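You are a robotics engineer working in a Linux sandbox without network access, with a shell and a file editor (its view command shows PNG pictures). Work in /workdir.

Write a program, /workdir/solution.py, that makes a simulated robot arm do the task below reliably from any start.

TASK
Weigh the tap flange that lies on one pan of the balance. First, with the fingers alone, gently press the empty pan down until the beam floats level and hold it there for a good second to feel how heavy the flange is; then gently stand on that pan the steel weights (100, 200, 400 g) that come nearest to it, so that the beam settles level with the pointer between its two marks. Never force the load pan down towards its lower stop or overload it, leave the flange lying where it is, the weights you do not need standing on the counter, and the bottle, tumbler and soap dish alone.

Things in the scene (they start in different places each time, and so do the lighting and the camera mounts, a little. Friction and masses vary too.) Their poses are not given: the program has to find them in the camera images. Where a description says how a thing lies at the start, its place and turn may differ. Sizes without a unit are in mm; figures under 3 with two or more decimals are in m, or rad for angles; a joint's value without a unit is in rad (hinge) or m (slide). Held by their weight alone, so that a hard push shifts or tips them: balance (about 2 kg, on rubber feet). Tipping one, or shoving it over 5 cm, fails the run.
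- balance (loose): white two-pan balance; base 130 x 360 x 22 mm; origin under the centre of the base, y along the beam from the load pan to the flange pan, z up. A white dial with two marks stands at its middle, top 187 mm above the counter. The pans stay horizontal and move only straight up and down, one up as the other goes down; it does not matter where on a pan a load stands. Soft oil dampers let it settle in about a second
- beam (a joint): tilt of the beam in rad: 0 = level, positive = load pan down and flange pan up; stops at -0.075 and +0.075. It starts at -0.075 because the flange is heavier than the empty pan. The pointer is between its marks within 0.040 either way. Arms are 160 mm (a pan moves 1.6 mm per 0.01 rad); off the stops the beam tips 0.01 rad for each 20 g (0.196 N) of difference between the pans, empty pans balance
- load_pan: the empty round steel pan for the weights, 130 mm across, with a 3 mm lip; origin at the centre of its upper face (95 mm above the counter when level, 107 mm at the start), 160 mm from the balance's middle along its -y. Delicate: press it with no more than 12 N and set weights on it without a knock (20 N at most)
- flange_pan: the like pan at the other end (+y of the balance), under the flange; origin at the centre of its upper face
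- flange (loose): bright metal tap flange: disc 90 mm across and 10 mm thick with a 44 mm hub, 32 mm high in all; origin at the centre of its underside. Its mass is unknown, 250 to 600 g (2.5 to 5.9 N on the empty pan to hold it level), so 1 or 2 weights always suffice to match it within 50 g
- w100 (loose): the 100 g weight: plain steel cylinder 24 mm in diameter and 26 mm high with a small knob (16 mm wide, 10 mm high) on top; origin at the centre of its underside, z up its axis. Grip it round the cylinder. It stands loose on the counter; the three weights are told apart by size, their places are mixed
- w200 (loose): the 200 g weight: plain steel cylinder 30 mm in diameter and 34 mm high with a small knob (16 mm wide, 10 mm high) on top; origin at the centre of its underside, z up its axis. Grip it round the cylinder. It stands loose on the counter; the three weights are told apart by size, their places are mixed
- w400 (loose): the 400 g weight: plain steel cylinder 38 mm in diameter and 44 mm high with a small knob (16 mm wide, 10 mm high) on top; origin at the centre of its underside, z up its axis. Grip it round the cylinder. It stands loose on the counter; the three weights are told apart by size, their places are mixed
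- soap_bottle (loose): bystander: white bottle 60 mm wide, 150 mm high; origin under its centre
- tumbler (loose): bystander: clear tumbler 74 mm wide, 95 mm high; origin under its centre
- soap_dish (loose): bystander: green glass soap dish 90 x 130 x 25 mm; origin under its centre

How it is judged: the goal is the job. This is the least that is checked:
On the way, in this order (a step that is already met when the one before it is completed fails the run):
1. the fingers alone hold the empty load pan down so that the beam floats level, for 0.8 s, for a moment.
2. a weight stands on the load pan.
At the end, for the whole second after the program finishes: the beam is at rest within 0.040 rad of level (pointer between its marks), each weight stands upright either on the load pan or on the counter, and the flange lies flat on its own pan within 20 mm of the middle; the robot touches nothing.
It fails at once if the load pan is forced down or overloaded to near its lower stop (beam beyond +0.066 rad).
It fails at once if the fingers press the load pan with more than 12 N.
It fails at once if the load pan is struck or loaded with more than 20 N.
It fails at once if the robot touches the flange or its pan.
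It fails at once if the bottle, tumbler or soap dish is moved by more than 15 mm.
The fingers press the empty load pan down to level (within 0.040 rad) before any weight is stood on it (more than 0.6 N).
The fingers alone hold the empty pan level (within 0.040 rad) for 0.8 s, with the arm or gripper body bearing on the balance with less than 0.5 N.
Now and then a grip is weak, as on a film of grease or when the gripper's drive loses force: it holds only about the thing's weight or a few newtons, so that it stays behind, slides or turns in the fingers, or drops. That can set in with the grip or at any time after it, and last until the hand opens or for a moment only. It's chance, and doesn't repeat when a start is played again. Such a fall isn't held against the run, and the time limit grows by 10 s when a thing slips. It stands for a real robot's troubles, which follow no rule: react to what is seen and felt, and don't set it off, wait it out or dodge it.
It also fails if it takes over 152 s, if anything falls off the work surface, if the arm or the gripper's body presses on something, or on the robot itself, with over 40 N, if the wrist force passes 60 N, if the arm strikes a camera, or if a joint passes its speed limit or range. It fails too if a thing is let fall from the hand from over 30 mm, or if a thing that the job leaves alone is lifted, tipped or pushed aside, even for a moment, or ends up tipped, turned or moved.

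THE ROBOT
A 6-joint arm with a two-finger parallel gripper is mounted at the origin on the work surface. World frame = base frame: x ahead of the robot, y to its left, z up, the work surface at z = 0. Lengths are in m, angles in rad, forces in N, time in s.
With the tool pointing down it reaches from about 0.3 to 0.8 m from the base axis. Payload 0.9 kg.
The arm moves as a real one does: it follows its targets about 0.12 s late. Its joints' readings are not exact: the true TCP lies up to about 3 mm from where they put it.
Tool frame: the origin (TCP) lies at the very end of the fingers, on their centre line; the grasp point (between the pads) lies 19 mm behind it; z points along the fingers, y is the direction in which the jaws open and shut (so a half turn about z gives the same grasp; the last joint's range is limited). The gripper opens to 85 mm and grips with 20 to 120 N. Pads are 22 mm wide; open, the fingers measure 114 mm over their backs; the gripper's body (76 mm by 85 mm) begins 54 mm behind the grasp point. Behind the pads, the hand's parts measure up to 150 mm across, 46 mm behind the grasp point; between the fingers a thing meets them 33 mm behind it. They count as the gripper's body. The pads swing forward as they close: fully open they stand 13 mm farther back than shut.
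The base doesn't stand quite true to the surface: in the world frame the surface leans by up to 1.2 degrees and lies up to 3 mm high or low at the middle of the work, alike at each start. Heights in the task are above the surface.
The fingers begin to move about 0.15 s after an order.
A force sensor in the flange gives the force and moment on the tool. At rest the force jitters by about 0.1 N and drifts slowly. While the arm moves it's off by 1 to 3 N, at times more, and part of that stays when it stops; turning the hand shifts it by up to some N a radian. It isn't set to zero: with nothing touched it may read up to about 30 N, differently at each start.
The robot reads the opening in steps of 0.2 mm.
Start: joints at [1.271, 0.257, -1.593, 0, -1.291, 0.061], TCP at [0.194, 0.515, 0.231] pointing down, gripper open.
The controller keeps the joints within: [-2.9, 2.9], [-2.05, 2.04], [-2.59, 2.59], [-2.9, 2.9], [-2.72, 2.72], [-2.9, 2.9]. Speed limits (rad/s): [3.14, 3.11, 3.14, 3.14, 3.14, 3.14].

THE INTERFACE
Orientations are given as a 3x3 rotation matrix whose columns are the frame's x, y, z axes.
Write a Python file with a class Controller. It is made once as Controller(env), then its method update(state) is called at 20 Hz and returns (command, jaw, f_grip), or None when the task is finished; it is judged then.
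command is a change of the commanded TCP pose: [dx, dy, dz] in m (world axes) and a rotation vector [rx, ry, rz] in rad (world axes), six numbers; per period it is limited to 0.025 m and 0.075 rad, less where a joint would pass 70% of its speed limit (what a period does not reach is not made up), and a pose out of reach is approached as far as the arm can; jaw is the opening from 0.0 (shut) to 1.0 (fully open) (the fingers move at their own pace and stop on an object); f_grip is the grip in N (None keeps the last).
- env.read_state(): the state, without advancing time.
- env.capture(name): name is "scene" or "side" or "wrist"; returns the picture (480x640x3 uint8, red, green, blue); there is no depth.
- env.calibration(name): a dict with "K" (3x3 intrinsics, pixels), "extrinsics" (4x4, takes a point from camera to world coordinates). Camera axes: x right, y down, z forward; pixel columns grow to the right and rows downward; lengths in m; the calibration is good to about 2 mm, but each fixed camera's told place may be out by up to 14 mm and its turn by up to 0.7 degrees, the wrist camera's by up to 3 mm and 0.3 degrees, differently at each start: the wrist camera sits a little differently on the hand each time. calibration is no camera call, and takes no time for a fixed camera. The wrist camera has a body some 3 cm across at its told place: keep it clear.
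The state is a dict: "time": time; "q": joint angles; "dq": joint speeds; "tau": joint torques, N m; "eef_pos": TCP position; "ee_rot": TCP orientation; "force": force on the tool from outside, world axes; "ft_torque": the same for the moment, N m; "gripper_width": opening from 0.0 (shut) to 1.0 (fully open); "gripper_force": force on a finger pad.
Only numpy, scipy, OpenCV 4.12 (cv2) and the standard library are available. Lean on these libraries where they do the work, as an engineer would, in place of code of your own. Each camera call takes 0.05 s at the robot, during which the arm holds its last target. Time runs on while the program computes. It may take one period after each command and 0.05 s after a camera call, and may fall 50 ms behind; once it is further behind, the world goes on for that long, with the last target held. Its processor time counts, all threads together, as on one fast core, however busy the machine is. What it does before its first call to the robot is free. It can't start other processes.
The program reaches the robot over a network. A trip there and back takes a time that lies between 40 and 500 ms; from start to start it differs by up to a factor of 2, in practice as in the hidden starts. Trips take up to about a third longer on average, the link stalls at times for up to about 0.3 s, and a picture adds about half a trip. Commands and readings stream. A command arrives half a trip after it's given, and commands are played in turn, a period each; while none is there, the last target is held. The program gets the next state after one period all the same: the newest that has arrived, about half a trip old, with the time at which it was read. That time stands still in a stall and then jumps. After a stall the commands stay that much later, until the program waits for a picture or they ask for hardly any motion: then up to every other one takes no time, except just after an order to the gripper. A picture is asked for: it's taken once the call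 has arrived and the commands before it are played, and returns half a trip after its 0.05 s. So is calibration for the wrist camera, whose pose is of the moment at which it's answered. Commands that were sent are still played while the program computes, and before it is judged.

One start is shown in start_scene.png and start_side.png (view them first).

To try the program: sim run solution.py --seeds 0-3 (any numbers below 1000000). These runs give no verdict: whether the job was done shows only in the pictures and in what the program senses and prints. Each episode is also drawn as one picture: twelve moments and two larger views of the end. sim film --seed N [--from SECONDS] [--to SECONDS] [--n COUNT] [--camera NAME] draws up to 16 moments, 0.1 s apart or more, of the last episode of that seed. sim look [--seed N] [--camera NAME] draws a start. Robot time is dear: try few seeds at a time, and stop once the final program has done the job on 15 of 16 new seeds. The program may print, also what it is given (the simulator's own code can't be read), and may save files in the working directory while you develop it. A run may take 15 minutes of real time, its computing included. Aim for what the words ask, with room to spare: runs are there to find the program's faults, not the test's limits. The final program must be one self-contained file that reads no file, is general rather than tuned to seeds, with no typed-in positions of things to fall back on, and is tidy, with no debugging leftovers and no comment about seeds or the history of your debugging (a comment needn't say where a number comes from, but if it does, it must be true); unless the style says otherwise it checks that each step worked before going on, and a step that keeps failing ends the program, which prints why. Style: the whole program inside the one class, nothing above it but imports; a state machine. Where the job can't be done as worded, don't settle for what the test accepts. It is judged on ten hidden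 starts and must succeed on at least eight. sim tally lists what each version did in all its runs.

View /workdir/start_scene.png

View /workdir/start_side.png

```bash
cd /workdir; ls -la; sim --help; nproc; python3 -V
```

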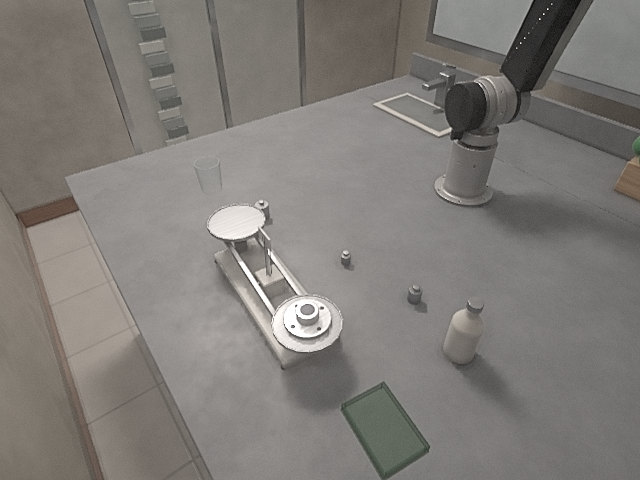

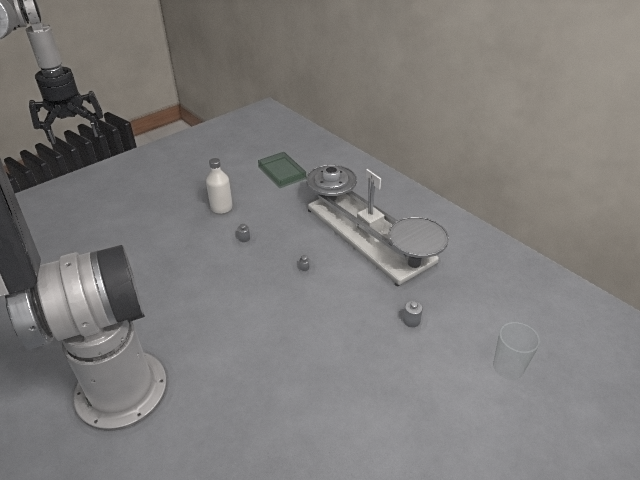

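```text
total 756
drwxr-xr-x  3 agent agent   4096 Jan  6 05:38 .
drwxr-xr-x 23 root  root    4096 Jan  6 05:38 ..
drwxr-xr-x  2 agent agent   4096 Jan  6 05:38 pics
-rw-r--r--  1 agent agent 400793 Jan  1  1970 start_scene.png
-rw-r--r--  1 agent agent 358740 Jan  1  1970 start_side.png
usage: sim [-h] {run,look,film,tally} ...

positional arguments:
  {run,look,film,tally}

options:
  -h, --help            show this help message and exit
4
Python 3.13.15
```

```bash
cd /workdir; sim run --help; sim look --help; sim film --help; sim tally --help; ls pics; for s in 1 2 3 4 5 6; do sim look --seed $s; done; ls -la pics .
```

```text
usage: sim run [-h] [--seeds SEEDS] [--film] program

positional arguments:
  program

options:
  -h, --help     show this help message and exit
  --seeds SEEDS
  --film
usage: sim look [-h] [--seed SEED] [--camera CAMERA]

options:
  -h, --help       show this help message and exit
  --seed SEED
  --camera CAMERA
usage: sim film [-h] [--seed SEED] [--from START] [--to STOP] [--n N]
                [--camera CAMERA]

options:
  -h, --help       show this help message and exit
  --seed SEED
  --from START
  --to STOP
  --n N
  --camera CAMERA
usage: sim tally [-h] [program]

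positional arguments:
  program

options:
  -h, --help  show this help message and exit
picture: /workdir/pics/look_1.png
picture: /workdir/pics/look_2.png
picture: /workdir/pics/look_3.png
picture: /workdir/pics/look_4.png
picture: /workdir/pics/look_5.png
picture: /workdir/pics/look_6.png
.:
total 756
drwxr-xr-x  3 agent agent   4096 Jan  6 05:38 .
drwxr-xr-x 23 root  root    4096 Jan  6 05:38 ..
drwxr-xr-x  2 agent agent   4096 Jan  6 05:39 pics
-rw-r--r--  1 agent agent 400793 Jan  1  1970 start_scene.png
-rw-r--r--  1 agent agent 358740 Jan  1  1970 start_side.png

pics:
total 2376
drwxr-xr-x 2 agent agent   4096 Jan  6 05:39 .
drwxr-xr-x 3 agent agent   4096 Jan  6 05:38 ..
-rw-r--r-- 1 agent agent 409277 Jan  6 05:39 look_1.png
-rw-r--r-- 1 agent agent 402484 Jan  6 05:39 look_2.png
-rw-r--r-- 1 agent agent 392188 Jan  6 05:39 look_3.png
-rw-r--r-- 1 agent agent 404124 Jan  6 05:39 look_4.png
-rw-r--r-- 1 agent agent 406779 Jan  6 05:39 look_5.png
-rw-r--r-- 1 agent agent 399626 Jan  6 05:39 look_6.png
```

```bash
cd /workdir; python3 -c "
import cv2,numpy as np
im=[cv2.imread(f'pics/look_{i}.png') for i in range(1,7)]
print(im[0].shape)
cv2.imwrite('m.png',np.vstack([np.hstack(im[:3]),np.hstack(im[3:])]))"
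```

View /workdir/m.png

```text
(480, 640, 3)
```

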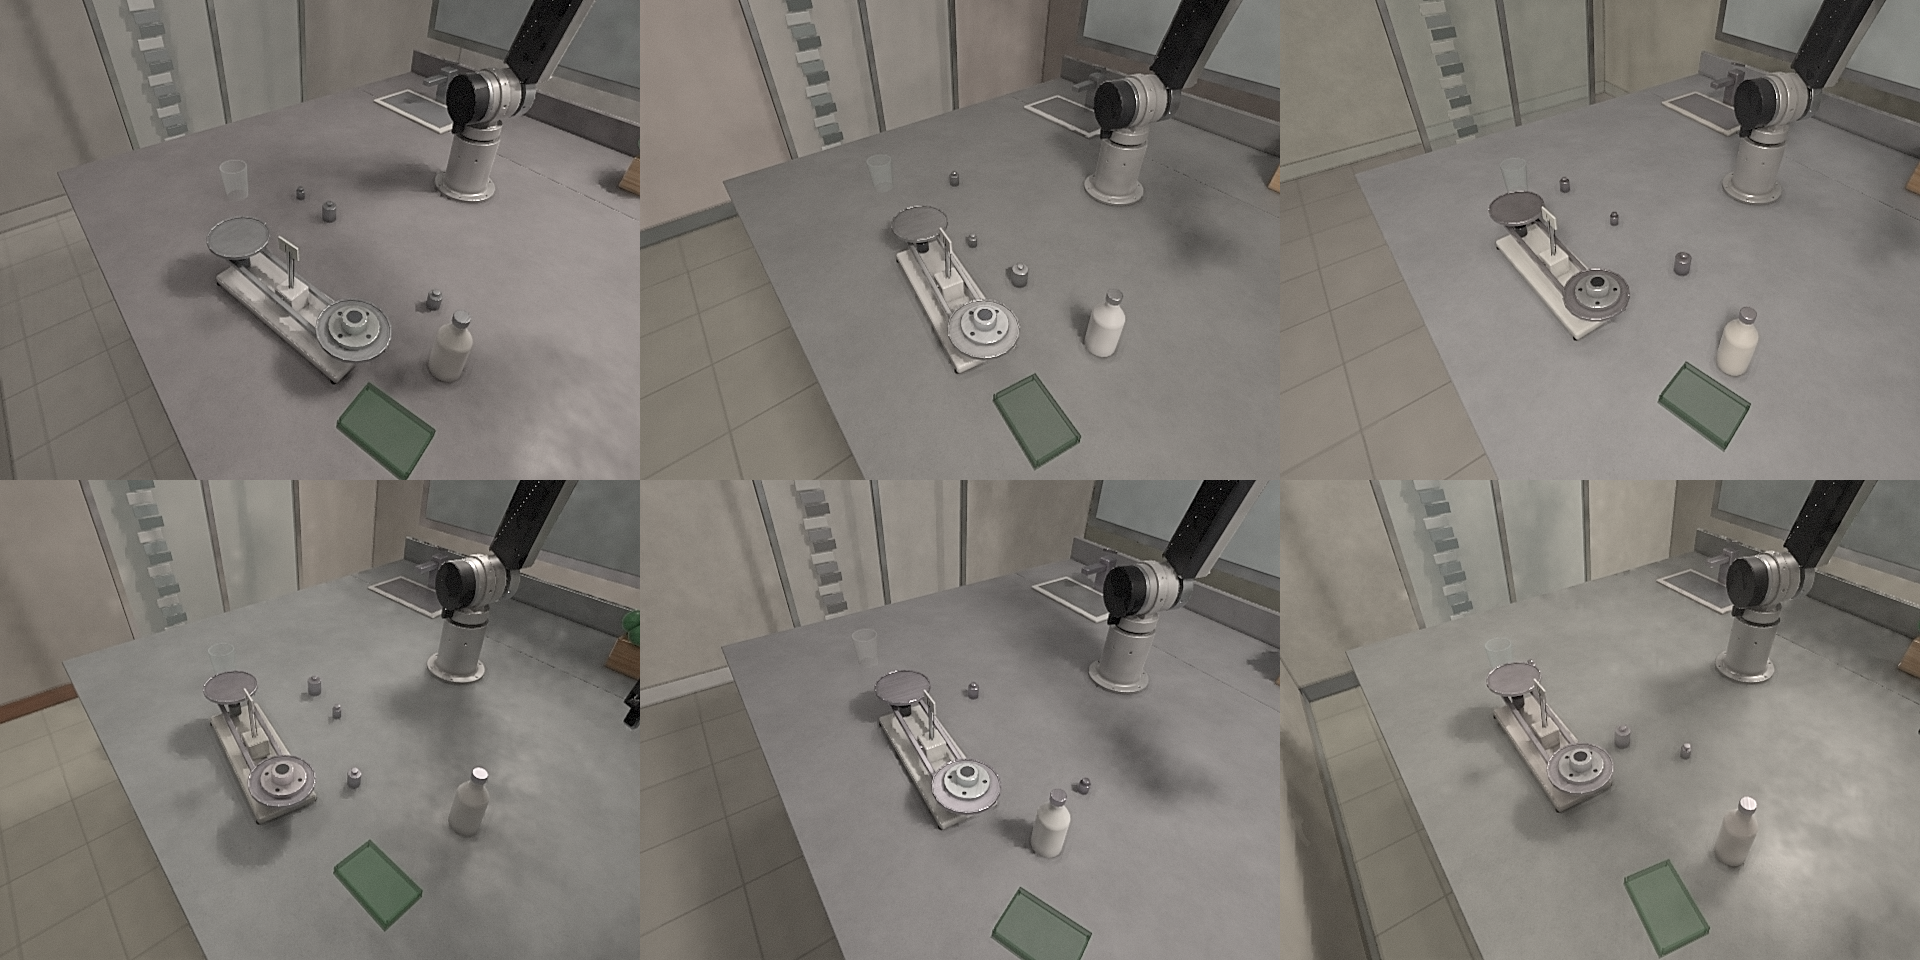

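```bash
cd /workdir; mkdir -p d; cat > probe.py <<'E'
import numpy as np, cv2, pickle, time
from scipy.spatial.transform import Rotation as R
class Controller:
    def __init__(s, env):
        s.env=env; s.g=None; s.log=[]
    def shot(s,n):
        im=s.env.capture(n); c=s.env.calibration(n); st=s.env.read_state()
        s.log.append((n,im,c,st)); return c
    def run(s):
        np.set_printoptions(precision=4,suppress=True)
        st=s.st; print(st)
        for n in ('scene','side','wrist'):
            c=s.shot(n); print(n,c, s.env.read_state()['time'])
        T=np.eye(4);T[:3,:3]=st['ee_rot'];T[:3,3]=st['eef_pos']
        print(np.linalg.inv(T)@np.array(c['extrinsics']))
        p=np.array(st['eef_pos']); 
        for tgt in ([.3,.4,.36],[.45,.1,.36],[.45,-.15,.36]):
            d=np.array(tgt)-p; n=int(np.linalg.norm(d)/.012)+1
            for i in range(n): yield (list(d/n)+[0,0,0],1.,None)
            p=np.array(tgt)
            for i in range(15): yield ([0]*6,1.,None)
            s.shot('wrist'); print(s.st)
        pickle.dump(s.log,open('d/probe0.pkl','wb'))
    def update(s,st):
        s.st=st
        if s.g is None: s.g=s.run()
        return next(s.g,None)
E
sim run probe.py --seeds 1; python3 -c "
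import pickle,cv2,numpy as np
L=pickle.load(open('d/probe0.pkl','rb'))
im=[l[1][...,::-1] for l in L]
cv2.imwrite('m.png',np.vstack([np.hstack(im[:3]),np.hstack(im[3:])]))"
```

View /workdir/m.png

```text
seed 1: ran (13.98 s)
  peaks (forces smoothed over 0.04 s; joint_speed as a share of its limit): {'wrist_N': 1.69, 'joint_speed': 0.17}
  printed:
    {'time': 0.0, 'q': array([ 1.2706,  0.2577, -1.594 ,  0.0001, -1.2911,  0.0606]), 'dq': array([-0.0002,  0.0002, -0.0011, -0.    ,  0.0011,  0.0007]), 'tau': array([  0.161 , -26.5411,  12.812 ,  -0.5629,  -0.0167,   0.0077]), 'eef_pos': array([0.194 , 0.5143, 0.2307]), 'ee_rot': array([[ 0.353 ,  0.9356, -0.0004],
           [ 0.9356, -0.353 , -0.0011],
           [-0.0011,  0.    , -1.    ]]), 'force': array([ 0.6947, -5.8826, -2.48  ]), 'ft_torque': array([-0.0498,  0.0302, -0.0625]), 'gripper_force': 0.0, 'gripper_width': 1.0007728337236534}
    scene {'K': array([[409.4014,   0.    , 326.7235],
           [  0.    , 409.4014, 235.1547],
           [  0.    ,   0.    ,   1.    ]]), 'extrinsics': array([[-0.8044,  0.3894, -0.4486,  0.929 ],
           [ 0.594 ,  0.5325, -0.603 ,  0.5617],
           [ 0.0041, -0.7515, -0.6597,  0.6751],
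           [ 0.    ,  0.    ,  0.    ,  1.    ]])} 0.525
    side {'K': array([[544.0931,   0.    , 317.5752],
           [  0.    , 544.0931, 241.4137],
           [  0.    ,   0.    ,   1.    ]]), 'extrinsics': array([[ 0.7349, -0.4548,  0.5031, -0.103 ],
           [-0.6779, -0.4711,  0.5644, -0.7075],
           [-0.0197, -0.7558, -0.6545,  0.9   ],
           [ 0.    ,  0.    ,  0.    ,  1.    ]])} 1.4
    wrist {'K': array([[430.5552,   0.    , 328.5751],
           [  0.    , 430.5552, 239.813 ],
           [  0.    ,   0.    ,   1.    ]]), 'extrinsics': array([[ 0.9358, -0.3379, -0.1002,  0.215 ],
           [-0.3525, -0.8973, -0.2659,  0.5829],
           [-0.0001,  0.2841, -0.9588,  0.3723],
           [ 0.    ,  0.    ,  0.    ,  1.    ]])} 2.725
    [[ 0.0006 -0.9591 -0.2831  0.0714]
     [ 1.      0.0006  0.0001 -0.0047]
     [ 0.0001 -0.2831  0.9591 -0.1416]
     [ 0.      0.      0.      1.    ]]
    {'time': 4.325, 'q': array([ 0.9919,  0.0873, -1.5049,  0.0001, -1.5471, -0.2145]), 'dq': array([ 0.0028,  0.0001, -0.0007, -0.0002, -0.0198, -0.0278]), 'tau': array([ -1.2989, -20.1226,  17.0846,  -0.6506,  -0.8988,  -0.2104]), 'eef_pos': array([0.3009, 0.3996, 0.361 ]), 'ee_rot': array([[ 0.3564,  0.9343,  0.0012],
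           [ 0.9343, -0.3564,  0.0019],
           [ 0.0022,  0.0004, -1.    ]]), 'force': array([ 0.6223, -5.2308, -2.6889]), 'ft_torque': array([-0.0786,  0.0165, -0.0543]), 'gripper_force': 0.0, 'gripper_width': 1.0007728337236534}
    {'time': 7.85, 'q': array([ 0.2923, -0.0077, -1.6051,  0.0001, -1.5484, -0.9157]), 'dq': array([-0.02  ,  0.0093,  0.0108,  0.0003,  0.0091, -0.0477]), 'tau': array([ 0.5715, -7.0573, 17.6546, -0.8966,  0.9641, -0.2114]), 'eef_pos': array([0.4483, 0.1001, 0.3602]), 'ee_rot': array([[ 0.3549,  0.9349, -0.004 ],
           [ 0.9349, -0.3549, -0.0012],
           [-0.0025, -0.0034, -1.    ]]), 'force': array([ 0.6389, -5.5296, -2.5906]), 'ft_torque': array([-0.0873,  0.0178, -0.0632]), 'gripper_force': 0.0, 'gripper_width': 1.0007728337236534}
    {'time': 11.0583, 'q': array([-0.2528,  0.0264, -1.5713,  0.0001, -1.545 , -1.4589]), 'dq': array([ 0.0024, -0.0025,  0.0053,  0.001 ,  0.0005, -0.035 ]), 'tau': array([-0.1977, -8.9055, 17.74  , -1.1346,  0.7271, -0.2061]), 'eef_pos': array([ 0.4497, -0.1505,  0.3599]), 'ee_rot': array([[ 0.3566,  0.9342, -0.0011],
           [ 0.9342, -0.3566,  0.0004],
           [-0.0001, -0.0011, -1.    ]]), 'force': array([ 1.1161, -4.9015, -2.6225]), 'ft_torque': array([-0.0612,  0.0229, -0.0553]), 'gripper_force': 0.0, 'gripper_width': 1.0007728337236534}
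seed 1 drawn, picture: /workdir/pics/film_1_1.png
1 run
```

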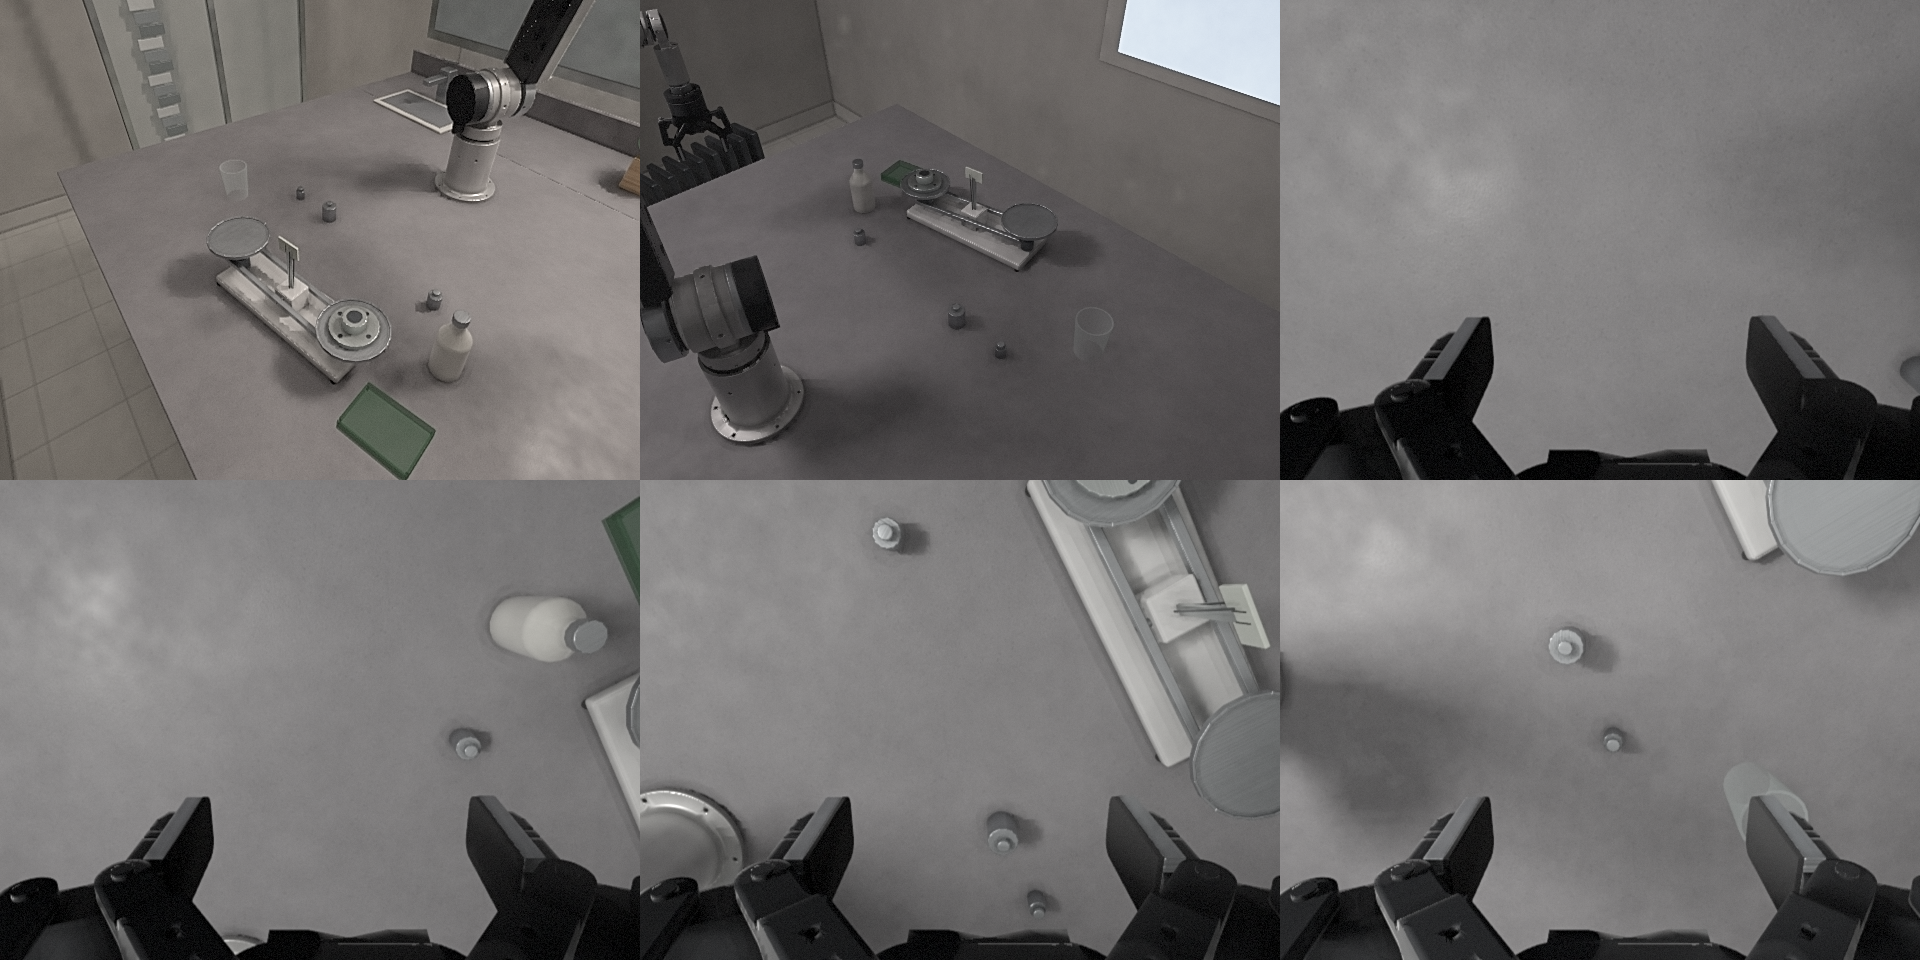

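```bash
cd /workdir; python3 -c "
import pickle,cv2,numpy as np
np.set_printoptions(precision=5,suppress=True)
L=pickle.load(open('d/probe0.pkl','rb'))
for n,im,c,st in L[2:]:
    T=np.eye(4);T[:3,:3]=st['ee_rot'];T[:3,3]=st['eef_pos']
    print((np.linalg.inv(T)@c['extrinsics'])[:3].ravel())
"
cat > probe.py <<'E'
import numpy as np, cv2, pickle, time
from scipy.spatial.transform import Rotation as R
class Controller:
    def __init__(s, env):
        s.env=env; s.g=None; s.log=[]; s.tr=[]
    def shot(s,n):
        im=s.env.capture(n); st=s.env.read_state(); c=s.env.calibration(n)
        s.log.append((n,im,c,st)); return c
    def move(s,p,yaw,v=.3):
        Rt=R.from_euler('z',yaw)*R.from_euler('x',np.pi)
        d=np.array(p)-s.p; r=(Rt*s.R.inv()).as_rotvec()
        n=int(max(np.linalg.norm(d)/v,np.linalg.norm(r)/1.)*1.57/.05)+4
        for w in np.diff((1-np.cos(np.linspace(0,np.pi,n+1)))/2): yield (list(d*w)+list(r*w),1.,None)
        s.p=np.array(p); s.R=Rt
        for i in range(10): yield ([0]*6,1.,None)
    def run(s):
        np.set_printoptions(precision=4,suppress=True)
        st=s.st
        for n in ('scene','side'): c=s.shot(n)
        s.p=np.array(st['eef_pos']); s.R=R.from_matrix(st['ee_rot'])
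        for tgt in ([.56,.15,.42],[.56,-.18,.42]):
            yield from s.move(tgt,0)
            s.shot('wrist'); print(s.log[-1][3]['time'],s.log[-1][3]['eef_pos'],s.log[-1][3]['q'])
        pickle.dump((s.log,s.tr),open('d/sv_%d.pkl'%(s.log[0][2]['K'][0,0]*1000),'wb')); print('%d'%(s.log[0][2]['K'][0,0]*1000))
    def update(s,st):
        s.st=st; s.tr.append(st)
        if s.g is None: s.g=s.run()
        return next(s.g,None)
E
sim run probe.py --seeds 2-7; ls d;python3 -c "
import pickle,cv2,numpy as np,glob
im=[]
for f in sorted(glob.glob('d/sv_*')):
    L,_=pickle.load(open(f,'rb')); im+=[l[1][...,::-1] for l in L[2:]]
cv2.imwrite('m.png',np.vstack([np.hstack(im[i:i+4]) for i in range(0,12,4)]))"
```

View /workdir/m.png

```text
[ 0.0006  -0.9591  -0.28306  0.0714   1.       0.0006   0.00008 -0.00466
  0.0001  -0.28306  0.9591  -0.14164]
[ 0.0006  -0.9591  -0.28306  0.0714   1.       0.0006   0.00007 -0.00466
  0.0001  -0.28306  0.9591  -0.14164]
[ 0.0006  -0.9591  -0.28306  0.0714   1.       0.0006   0.00008 -0.00466
  0.0001  -0.28306  0.9591  -0.14164]
[ 0.0006  -0.9591  -0.28306  0.0714   1.       0.0006   0.00007 -0.00466
  0.0001  -0.28306  0.9591  -0.14164]
seed 2: ran (10.05 s)
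  peaks (forces smoothed over 0.04 s; joint_speed as a share of its limit): {'wrist_N': 0.53, 'joint_speed': 0.17}
  printed:
    4.9833 [0.56   0.1505 0.4204] [ 0.3199  0.2989 -1.1286  0.0001 -1.7133  0.3197]
    8.2667 [ 0.5601 -0.1799  0.4205] [-0.2539  0.3213 -1.1    -0.0004 -1.7193 -0.254 ]
    409401
seed 3: ran (10.85 s)
  peaks (forces smoothed over 0.04 s; joint_speed as a share of its limit): {'wrist_N': 1.46, 'joint_speed': 0.17}
  printed:
    5.3917 [0.56   0.1505 0.4204] [ 0.3199  0.2989 -1.1286  0.0001 -1.7133  0.3197]
    8.925 [ 0.56   -0.1799  0.4208] [-0.2538  0.3209 -1.0999 -0.0006 -1.7194 -0.254 ]
    409401
seed 4: ran (10.16 s)
  peaks (forces smoothed over 0.04 s; joint_speed as a share of its limit): {'wrist_N': 0.54, 'joint_speed': 0.17}
  printed:
    5.0417 [0.56   0.1505 0.4206] [ 0.32    0.2987 -1.1285  0.0001 -1.7132  0.3197]
    8.3667 [ 0.5601 -0.1798  0.4205] [-0.2539  0.3213 -1.1    -0.0004 -1.7193 -0.254 ]
    409401
seed 5: ran (11.56 s)
  peaks (forces smoothed over 0.04 s; joint_speed as a share of its limit): {'wrist_N': 0.54, 'joint_speed': 0.17}
  printed:
    5.75 [0.56   0.1505 0.4204] [ 0.3199  0.2989 -1.1286  0.0001 -1.7133  0.3197]
    9.4917 [ 0.5601 -0.1799  0.4205] [-0.2539  0.3214 -1.1    -0.0004 -1.7193 -0.254 ]
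    409401
seed 6: ran (10.31 s)
  peaks (forces smoothed over 0.04 s; joint_speed as a share of its limit): {'wrist_N': 0.53, 'joint_speed': 0.17}
  printed:
    5.125 [0.56   0.1505 0.4204] [ 0.3199  0.2989 -1.1286  0.0001 -1.7133  0.3197]
    8.475 [ 0.5601 -0.1798  0.4205] [-0.2539  0.3213 -1.1    -0.0004 -1.7193 -0.254 ]
    409401
seed 7: ran (10.11 s)
  peaks (forces smoothed over 0.04 s; joint_speed as a share of its limit): {'wrist_N': 0.52, 'joint_speed': 0.17}
  printed:
    5.0333 [0.56   0.1505 0.4204] [ 0.3199  0.2989 -1.1286  0.0001 -1.7133  0.3197]
    8.325 [ 0.5601 -0.1799  0.4205] [-0.2539  0.3213 -1.1    -0.0004 -1.7193 -0.254 ]
    409401
seed 2 drawn, picture: /workdir/pics/film_7_2.png
seed 3 drawn, picture: /workdir/pics/film_7_3.png
seed 4 drawn, picture: /workdir/pics/film_7_4.png
seed 5 drawn, picture: /workdir/pics/film_7_5.png
seed 6 drawn, picture: /workdir/pics/film_7_6.png
seed 7 drawn, picture: /workdir/pics/film_7_7.png
6 run
probe0.pkl
sv_409401.pkl
Traceback (most recent call last):
  File "<string>", line 6, in <module>
    cv2.imwrite('m.png',np.vstack([np.hstack(im[i:i+4]) for i in range(0,12,4)]))
                                   ~~~~~~~~~^^^^^^^^^^^
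ValueError: need at least one array to concatenate
```

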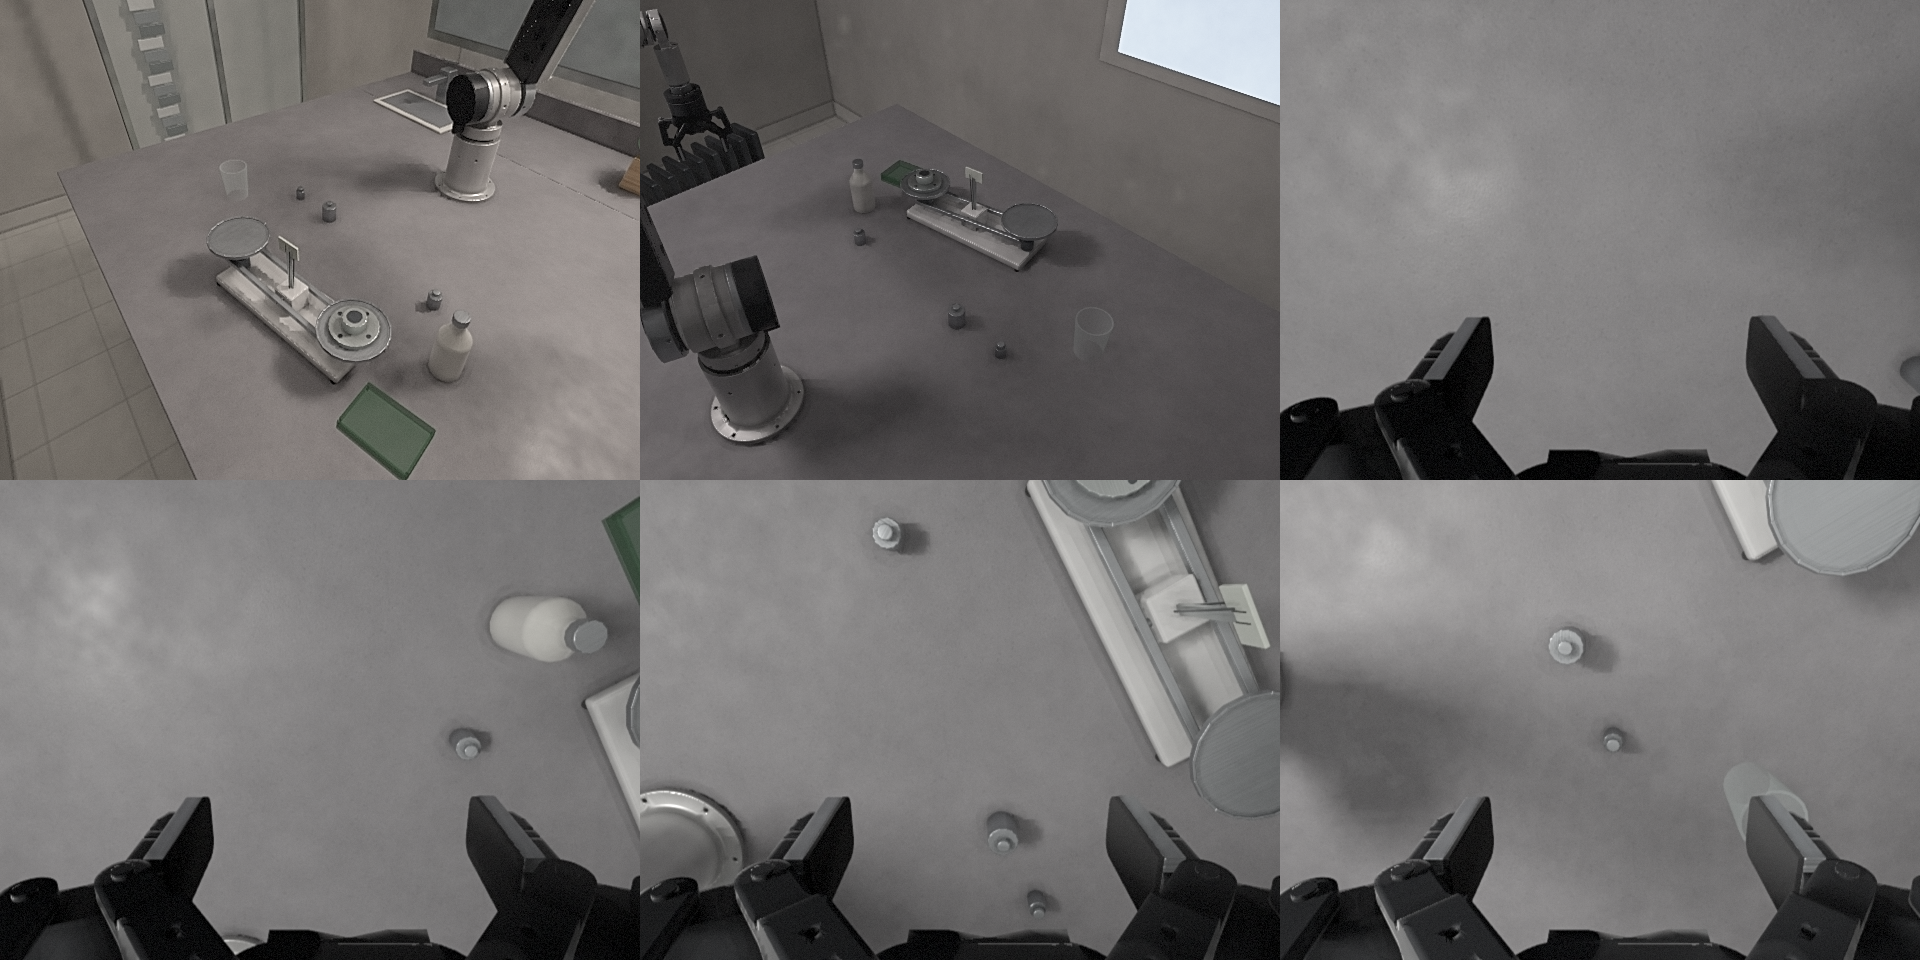

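```bash
cd /workdir; python3 -c "
import pickle,cv2,numpy as np,glob
L,tr=pickle.load(open('d/sv_409401.pkl','rb')); im=[l[1][...,::-1] for l in L]
cv2.imwrite('m.png',np.vstack([np.hstack(im[i:i+2]) for i in range(0,4,2)]))
np.set_printoptions(precision=4,suppress=True,linewidth=200)
for s in tr[::2]: print(round(s['time'],2),s['eef_pos'],s['force'])
"
```

View /workdir/m.png

```text
0.0 [0.194  0.5143 0.2307] [ 1.6796 -5.4573  0.5355]
1.0 [0.194  0.5143 0.2307] [ 1.7733 -5.4815  0.4216]
1.11 [0.194  0.5143 0.2307] [ 1.7423 -5.3299  0.568 ]
1.21 [0.194  0.5143 0.2307] [ 1.6144 -5.4777  0.4814]
1.31 [0.194  0.5143 0.2307] [ 1.6897 -5.4444  0.438 ]
1.42 [0.1941 0.5143 0.231 ] [ 1.344  -5.3947  0.115 ]
1.52 [0.1959 0.5137 0.2328] [ 1.5683 -4.7865  0.9776]
1.61 [0.1996 0.51   0.2349] [ 1.225  -5.431   0.3415]
1.72 [0.206  0.5032 0.2379] [ 1.196  -5.8952  0.7631]
1.82 [0.2134 0.4958 0.2415] [ 1.4555 -5.3731  0.2729]
1.9 [0.2209 0.4881 0.2453] [ 2.0834 -4.731  -0.1574]
2.02 [0.2336 0.4755 0.2518] [ 2.5045 -5.3682  0.9345]
2.12 [0.246  0.4632 0.2583] [ 1.6832 -6.2607  0.3796]
2.21 [0.2586 0.4507 0.2648] [ 0.9784 -5.5529 -0.4074]
2.32 [0.2747 0.4346 0.2732] [ 1.0489 -4.7031 -0.3363]
2.41 [0.2891 0.4195 0.2803] [ 1.405  -4.1693  0.2261]
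2.52 [0.3066 0.3999 0.288 ] [ 1.8391 -5.3931 -0.0363]
2.61 [0.3226 0.3837 0.2962] [ 1.6062 -5.7449  1.1731]
2.72 [0.3424 0.3641 0.3065] [ 2.51   -6.2     0.3221]
2.82 [0.361  0.3456 0.3162] [ 2.2534 -6.49   -0.2612]
2.91 [0.3781 0.3285 0.3254] [ 1.0669 -6.2375 -0.3709]
3.01 [0.3966 0.3097 0.3371] [ 1.5115 -7.5144  0.5572]
3.1 [0.4135 0.2927 0.347 ] [ 1.6379 -7.1389 -0.7223]
3.21 [0.433  0.2732 0.3572] [ 2.288  -8.0154  0.3177]
3.32 [0.4519 0.2543 0.3669] [ 1.3678 -7.0779  0.2129]
3.42 [0.4685 0.2378 0.3756] [ 1.0378 -6.5749  0.7777]
3.52 [0.4841 0.2222 0.3837] [ 1.2305 -7.1457  1.3119]
3.62 [0.4986 0.2077 0.3912] [ 1.419  -6.7258  0.2339]
3.72 [0.5117 0.1946 0.3981] [ 1.7815 -7.6319 -0.0096]
3.81 [0.5226 0.1838 0.4037] [ 1.151  -7.4233  0.9035]
3.92 [0.5336 0.1727 0.4094] [ 0.914  -8.2873  1.1809]
4.02 [0.5423 0.1644 0.4138] [ 1.9256 -7.2818  0.1278]
4.11 [0.5493 0.1587 0.4167] [ 1.6156 -8.2099  0.3071]
4.21 [0.5548 0.1542 0.4186] [ 0.9088 -8.2389 -0.1189]
4.32 [0.5585 0.1513 0.4199] [ 0.75   -7.9832  1.0038]
4.42 [0.5597 0.1504 0.4204] [ 1.3856 -7.5641  0.5612]
5.42 [0.5601 0.1503 0.4205] [ 1.3051 -7.1092  0.9529]
5.52 [0.5601 0.1503 0.4205] [ 1.4733 -7.2694  0.9259]
5.62 [0.5601 0.1503 0.4205] [ 1.3758 -7.2741  1.035 ]
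5.72 [0.5601 0.1504 0.4205] [ 1.4131 -7.2501  0.8988]
5.82 [0.5601 0.1501 0.4205] [ 1.1185 -7.1344  0.8684]
5.92 [0.5608 0.1475 0.4205] [ 1.0298 -6.3816  0.8061]
6.02 [0.5613 0.1409 0.4196] [ 1.5347 -6.9487  1.0741]
6.12 [0.5605 0.1296 0.4193] [ 1.515  -7.5108  0.2717]
6.22 [0.5603 0.1143 0.42  ] [ 1.0987 -6.5811  0.253 ]
6.32 [0.5601 0.0955 0.4206] [ 1.4896 -6.8603  1.3161]
6.42 [0.5601 0.0739 0.4208] [ 1.585  -7.3983  1.0702]
6.49 [0.5601 0.056  0.4208] [ 1.3715 -5.9068  1.3788]
6.61 [0.56   0.0263 0.4209] [ 2.3209 -7.5242  2.0012]
6.72 [ 0.56   -0.0026  0.421 ] [ 0.7105 -8.0308 -0.1235]
6.81 [ 0.5594 -0.0261  0.4209] [ 1.5712 -7.8908  1.0227]
6.9 [ 0.5582 -0.0502  0.4213] [ 1.1144 -6.892   0.3533]
7.02 [ 0.5584 -0.0804  0.422 ] [ 0.9424 -7.1099  0.9021]
7.11 [ 0.5588 -0.1027  0.422 ] [ 1.7093 -7.4728  0.8849]
7.21 [ 0.5587 -0.1246  0.4219] [ 1.3249 -7.6412  0.7347]
7.32 [ 0.5586 -0.1449  0.4218] [ 1.6664 -6.8355  0.8144]
7.41 [ 0.5587 -0.1588  0.4217] [ 0.792  -7.4261  1.0459]
7.52 [ 0.5593 -0.1708  0.4211] [ 0.8367 -7.6674  0.6351]
7.62 [ 0.5597 -0.1774  0.4206] [ 1.7123 -7.2704  0.8382]
7.72 [ 0.5599 -0.1797  0.4205] [ 1.5851 -7.0887  0.9108]
```

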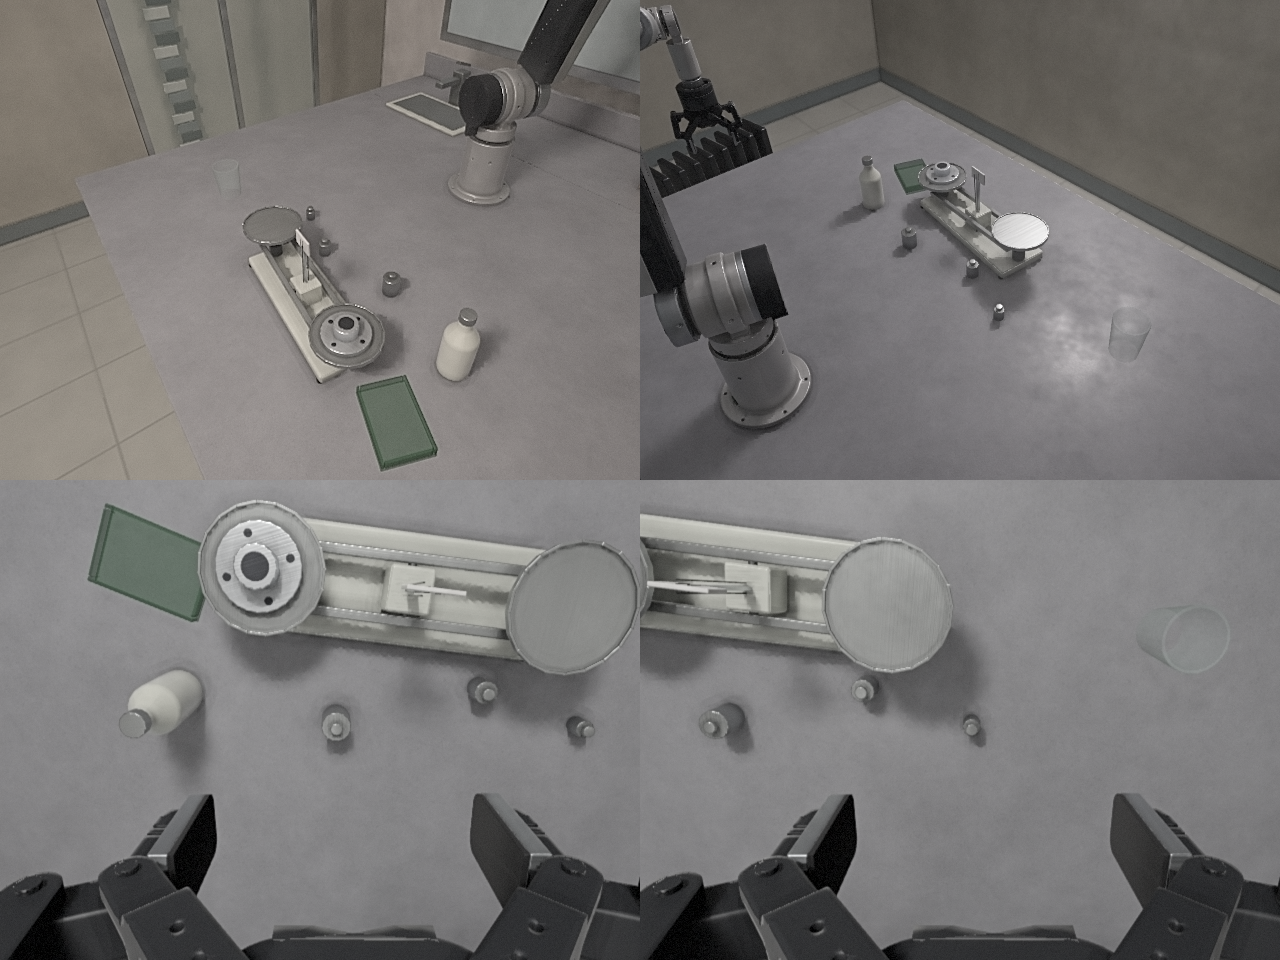

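```bash
cd /workdir; mv d/sv_409401.pkl d/old7.pkl
sed -i 's/for tgt in (\[.56,.15,.42\],\[.56,-.18,.42\])/for tgt in ([.58,.2,.44],[.58,0,.44],[.58,-.2,.44])/; s/v=.3)/v=.45)/' probe.py
sed -i "s/s.log\[0\]\[2\]\['K'\]\[0,0\]\*1000/int(s.log[0][1].sum())/g" probe.py
sim run probe.py --seeds 3-6 | grep -v drawn; sim run probe.py --seeds 8-9 | grep -v drawn; ls d;python3 -c "
import pickle,cv2,numpy as np,glob
im=[]
for f in sorted(glob.glob('d/sv_*')):
    L,_=pickle.load(open(f,'rb')); im+=[l[1][:340,:,::-1] for l in L[2:]]
cv2.imwrite('m.png',np.vstack([np.hstack(im[i:i+3]) for i in range(0,18,3)]))"
```

View /workdir/m.png

```text
seed 3: ran (11.38 s)
  peaks (forces smoothed over 0.04 s; joint_speed as a share of its limit): {'wrist_N': 1.33, 'joint_speed': 0.23}
  printed:
    4.3833 [0.5802 0.1998 0.4406] [ 0.3858  0.4033 -0.9477  0.0001 -1.7896  0.3868]
    6.9 [0.5801 0.0001 0.4406] [ 0.0581  0.3084 -1.0724 -0.0007 -1.7597  0.0579]
    9.4417 [ 0.58   -0.2001  0.4406] [-0.278   0.4027 -0.9484  0.0003 -1.7893 -0.2774]
    117273727
seed 4: ran (10.31 s)
  peaks (forces smoothed over 0.04 s; joint_speed as a share of its limit): {'wrist_N': 1.37, 'joint_speed': 0.23}
  printed:
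    3.9667 [0.5802 0.1998 0.4406] [ 0.3859  0.4031 -0.9478  0.0001 -1.7896  0.3868]
    6.2833 [0.5801 0.0003 0.4406] [ 0.0581  0.3084 -1.0724 -0.0004 -1.7597  0.0579]
    8.525 [ 0.58   -0.2     0.4406] [-0.2776  0.4027 -0.9484 -0.0004 -1.7893 -0.2774]
    108838696
seed 5: ran (12.23 s)
  peaks (forces smoothed over 0.04 s; joint_speed as a share of its limit): {'wrist_N': 1.4, 'joint_speed': 0.23}
  printed:
    4.75 [0.5802 0.1998 0.4406] [ 0.3859  0.4033 -0.9477  0.0001 -1.7896  0.3868]
    7.425 [0.5801 0.0003 0.4406] [ 0.0584  0.3084 -1.0725 -0.0008 -1.7597  0.0579]
    10.1333 [ 0.5801 -0.1998  0.4406] [-0.2776  0.4027 -0.9484  0.0005 -1.7893 -0.2774]
    111485614
seed 6: ran (10.57 s)
  peaks (forces smoothed over 0.04 s; joint_speed as a share of its limit): {'wrist_N': 1.4, 'joint_speed': 0.23}
  printed:
    4.125 [0.5802 0.1998 0.4406] [ 0.3859  0.4032 -0.9477  0.0001 -1.7896  0.3868]
    6.4417 [0.5801 0.0004 0.4406] [ 0.0584  0.3084 -1.0724 -0.0004 -1.7597  0.0579]
    8.7333 [ 0.5799 -0.2001  0.4406] [-0.2778  0.4027 -0.9484 -0.0003 -1.7892 -0.2774]
    118407429
4 run
seed 8: ran (10.27 s)
  peaks (forces smoothed over 0.04 s; joint_speed as a share of its limit): {'wrist_N': 2.92, 'joint_speed': 0.23}
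  printed:
    4.0083 [0.5797 0.2007 0.4407] [ 0.3876  0.4028 -0.948   0.0001 -1.7896  0.3868]
    6.2333 [ 0.5801 -0.0003  0.4406] [ 0.0573  0.3084 -1.0724 -0.0007 -1.7597  0.0579]
    8.4667 [ 0.5802 -0.1993  0.4406] [-0.2768  0.4027 -0.9484  0.0004 -1.7892 -0.2774]
    112505788
seed 9: ran (10.47 s)
  peaks (forces smoothed over 0.04 s; joint_speed as a share of its limit): {'wrist_N': 1.4, 'joint_speed': 0.23}
  printed:
    4.0833 [0.5802 0.1998 0.4406] [ 0.3859  0.4032 -0.9477  0.0001 -1.7896  0.3868]
    6.3583 [0.5801 0.0004 0.4406] [ 0.0585  0.3084 -1.0724 -0.0007 -1.7597  0.0579]
    8.6417 [ 0.58   -0.1999  0.4406] [-0.2778  0.4027 -0.9484  0.0004 -1.7892 -0.2774]
    124836760
2 run
old7.pkl
probe0.pkl
sv_108838696.pkl
sv_111485614.pkl
sv_112505788.pkl
sv_117273727.pkl
sv_118407429.pkl
sv_124836760.pkl
```

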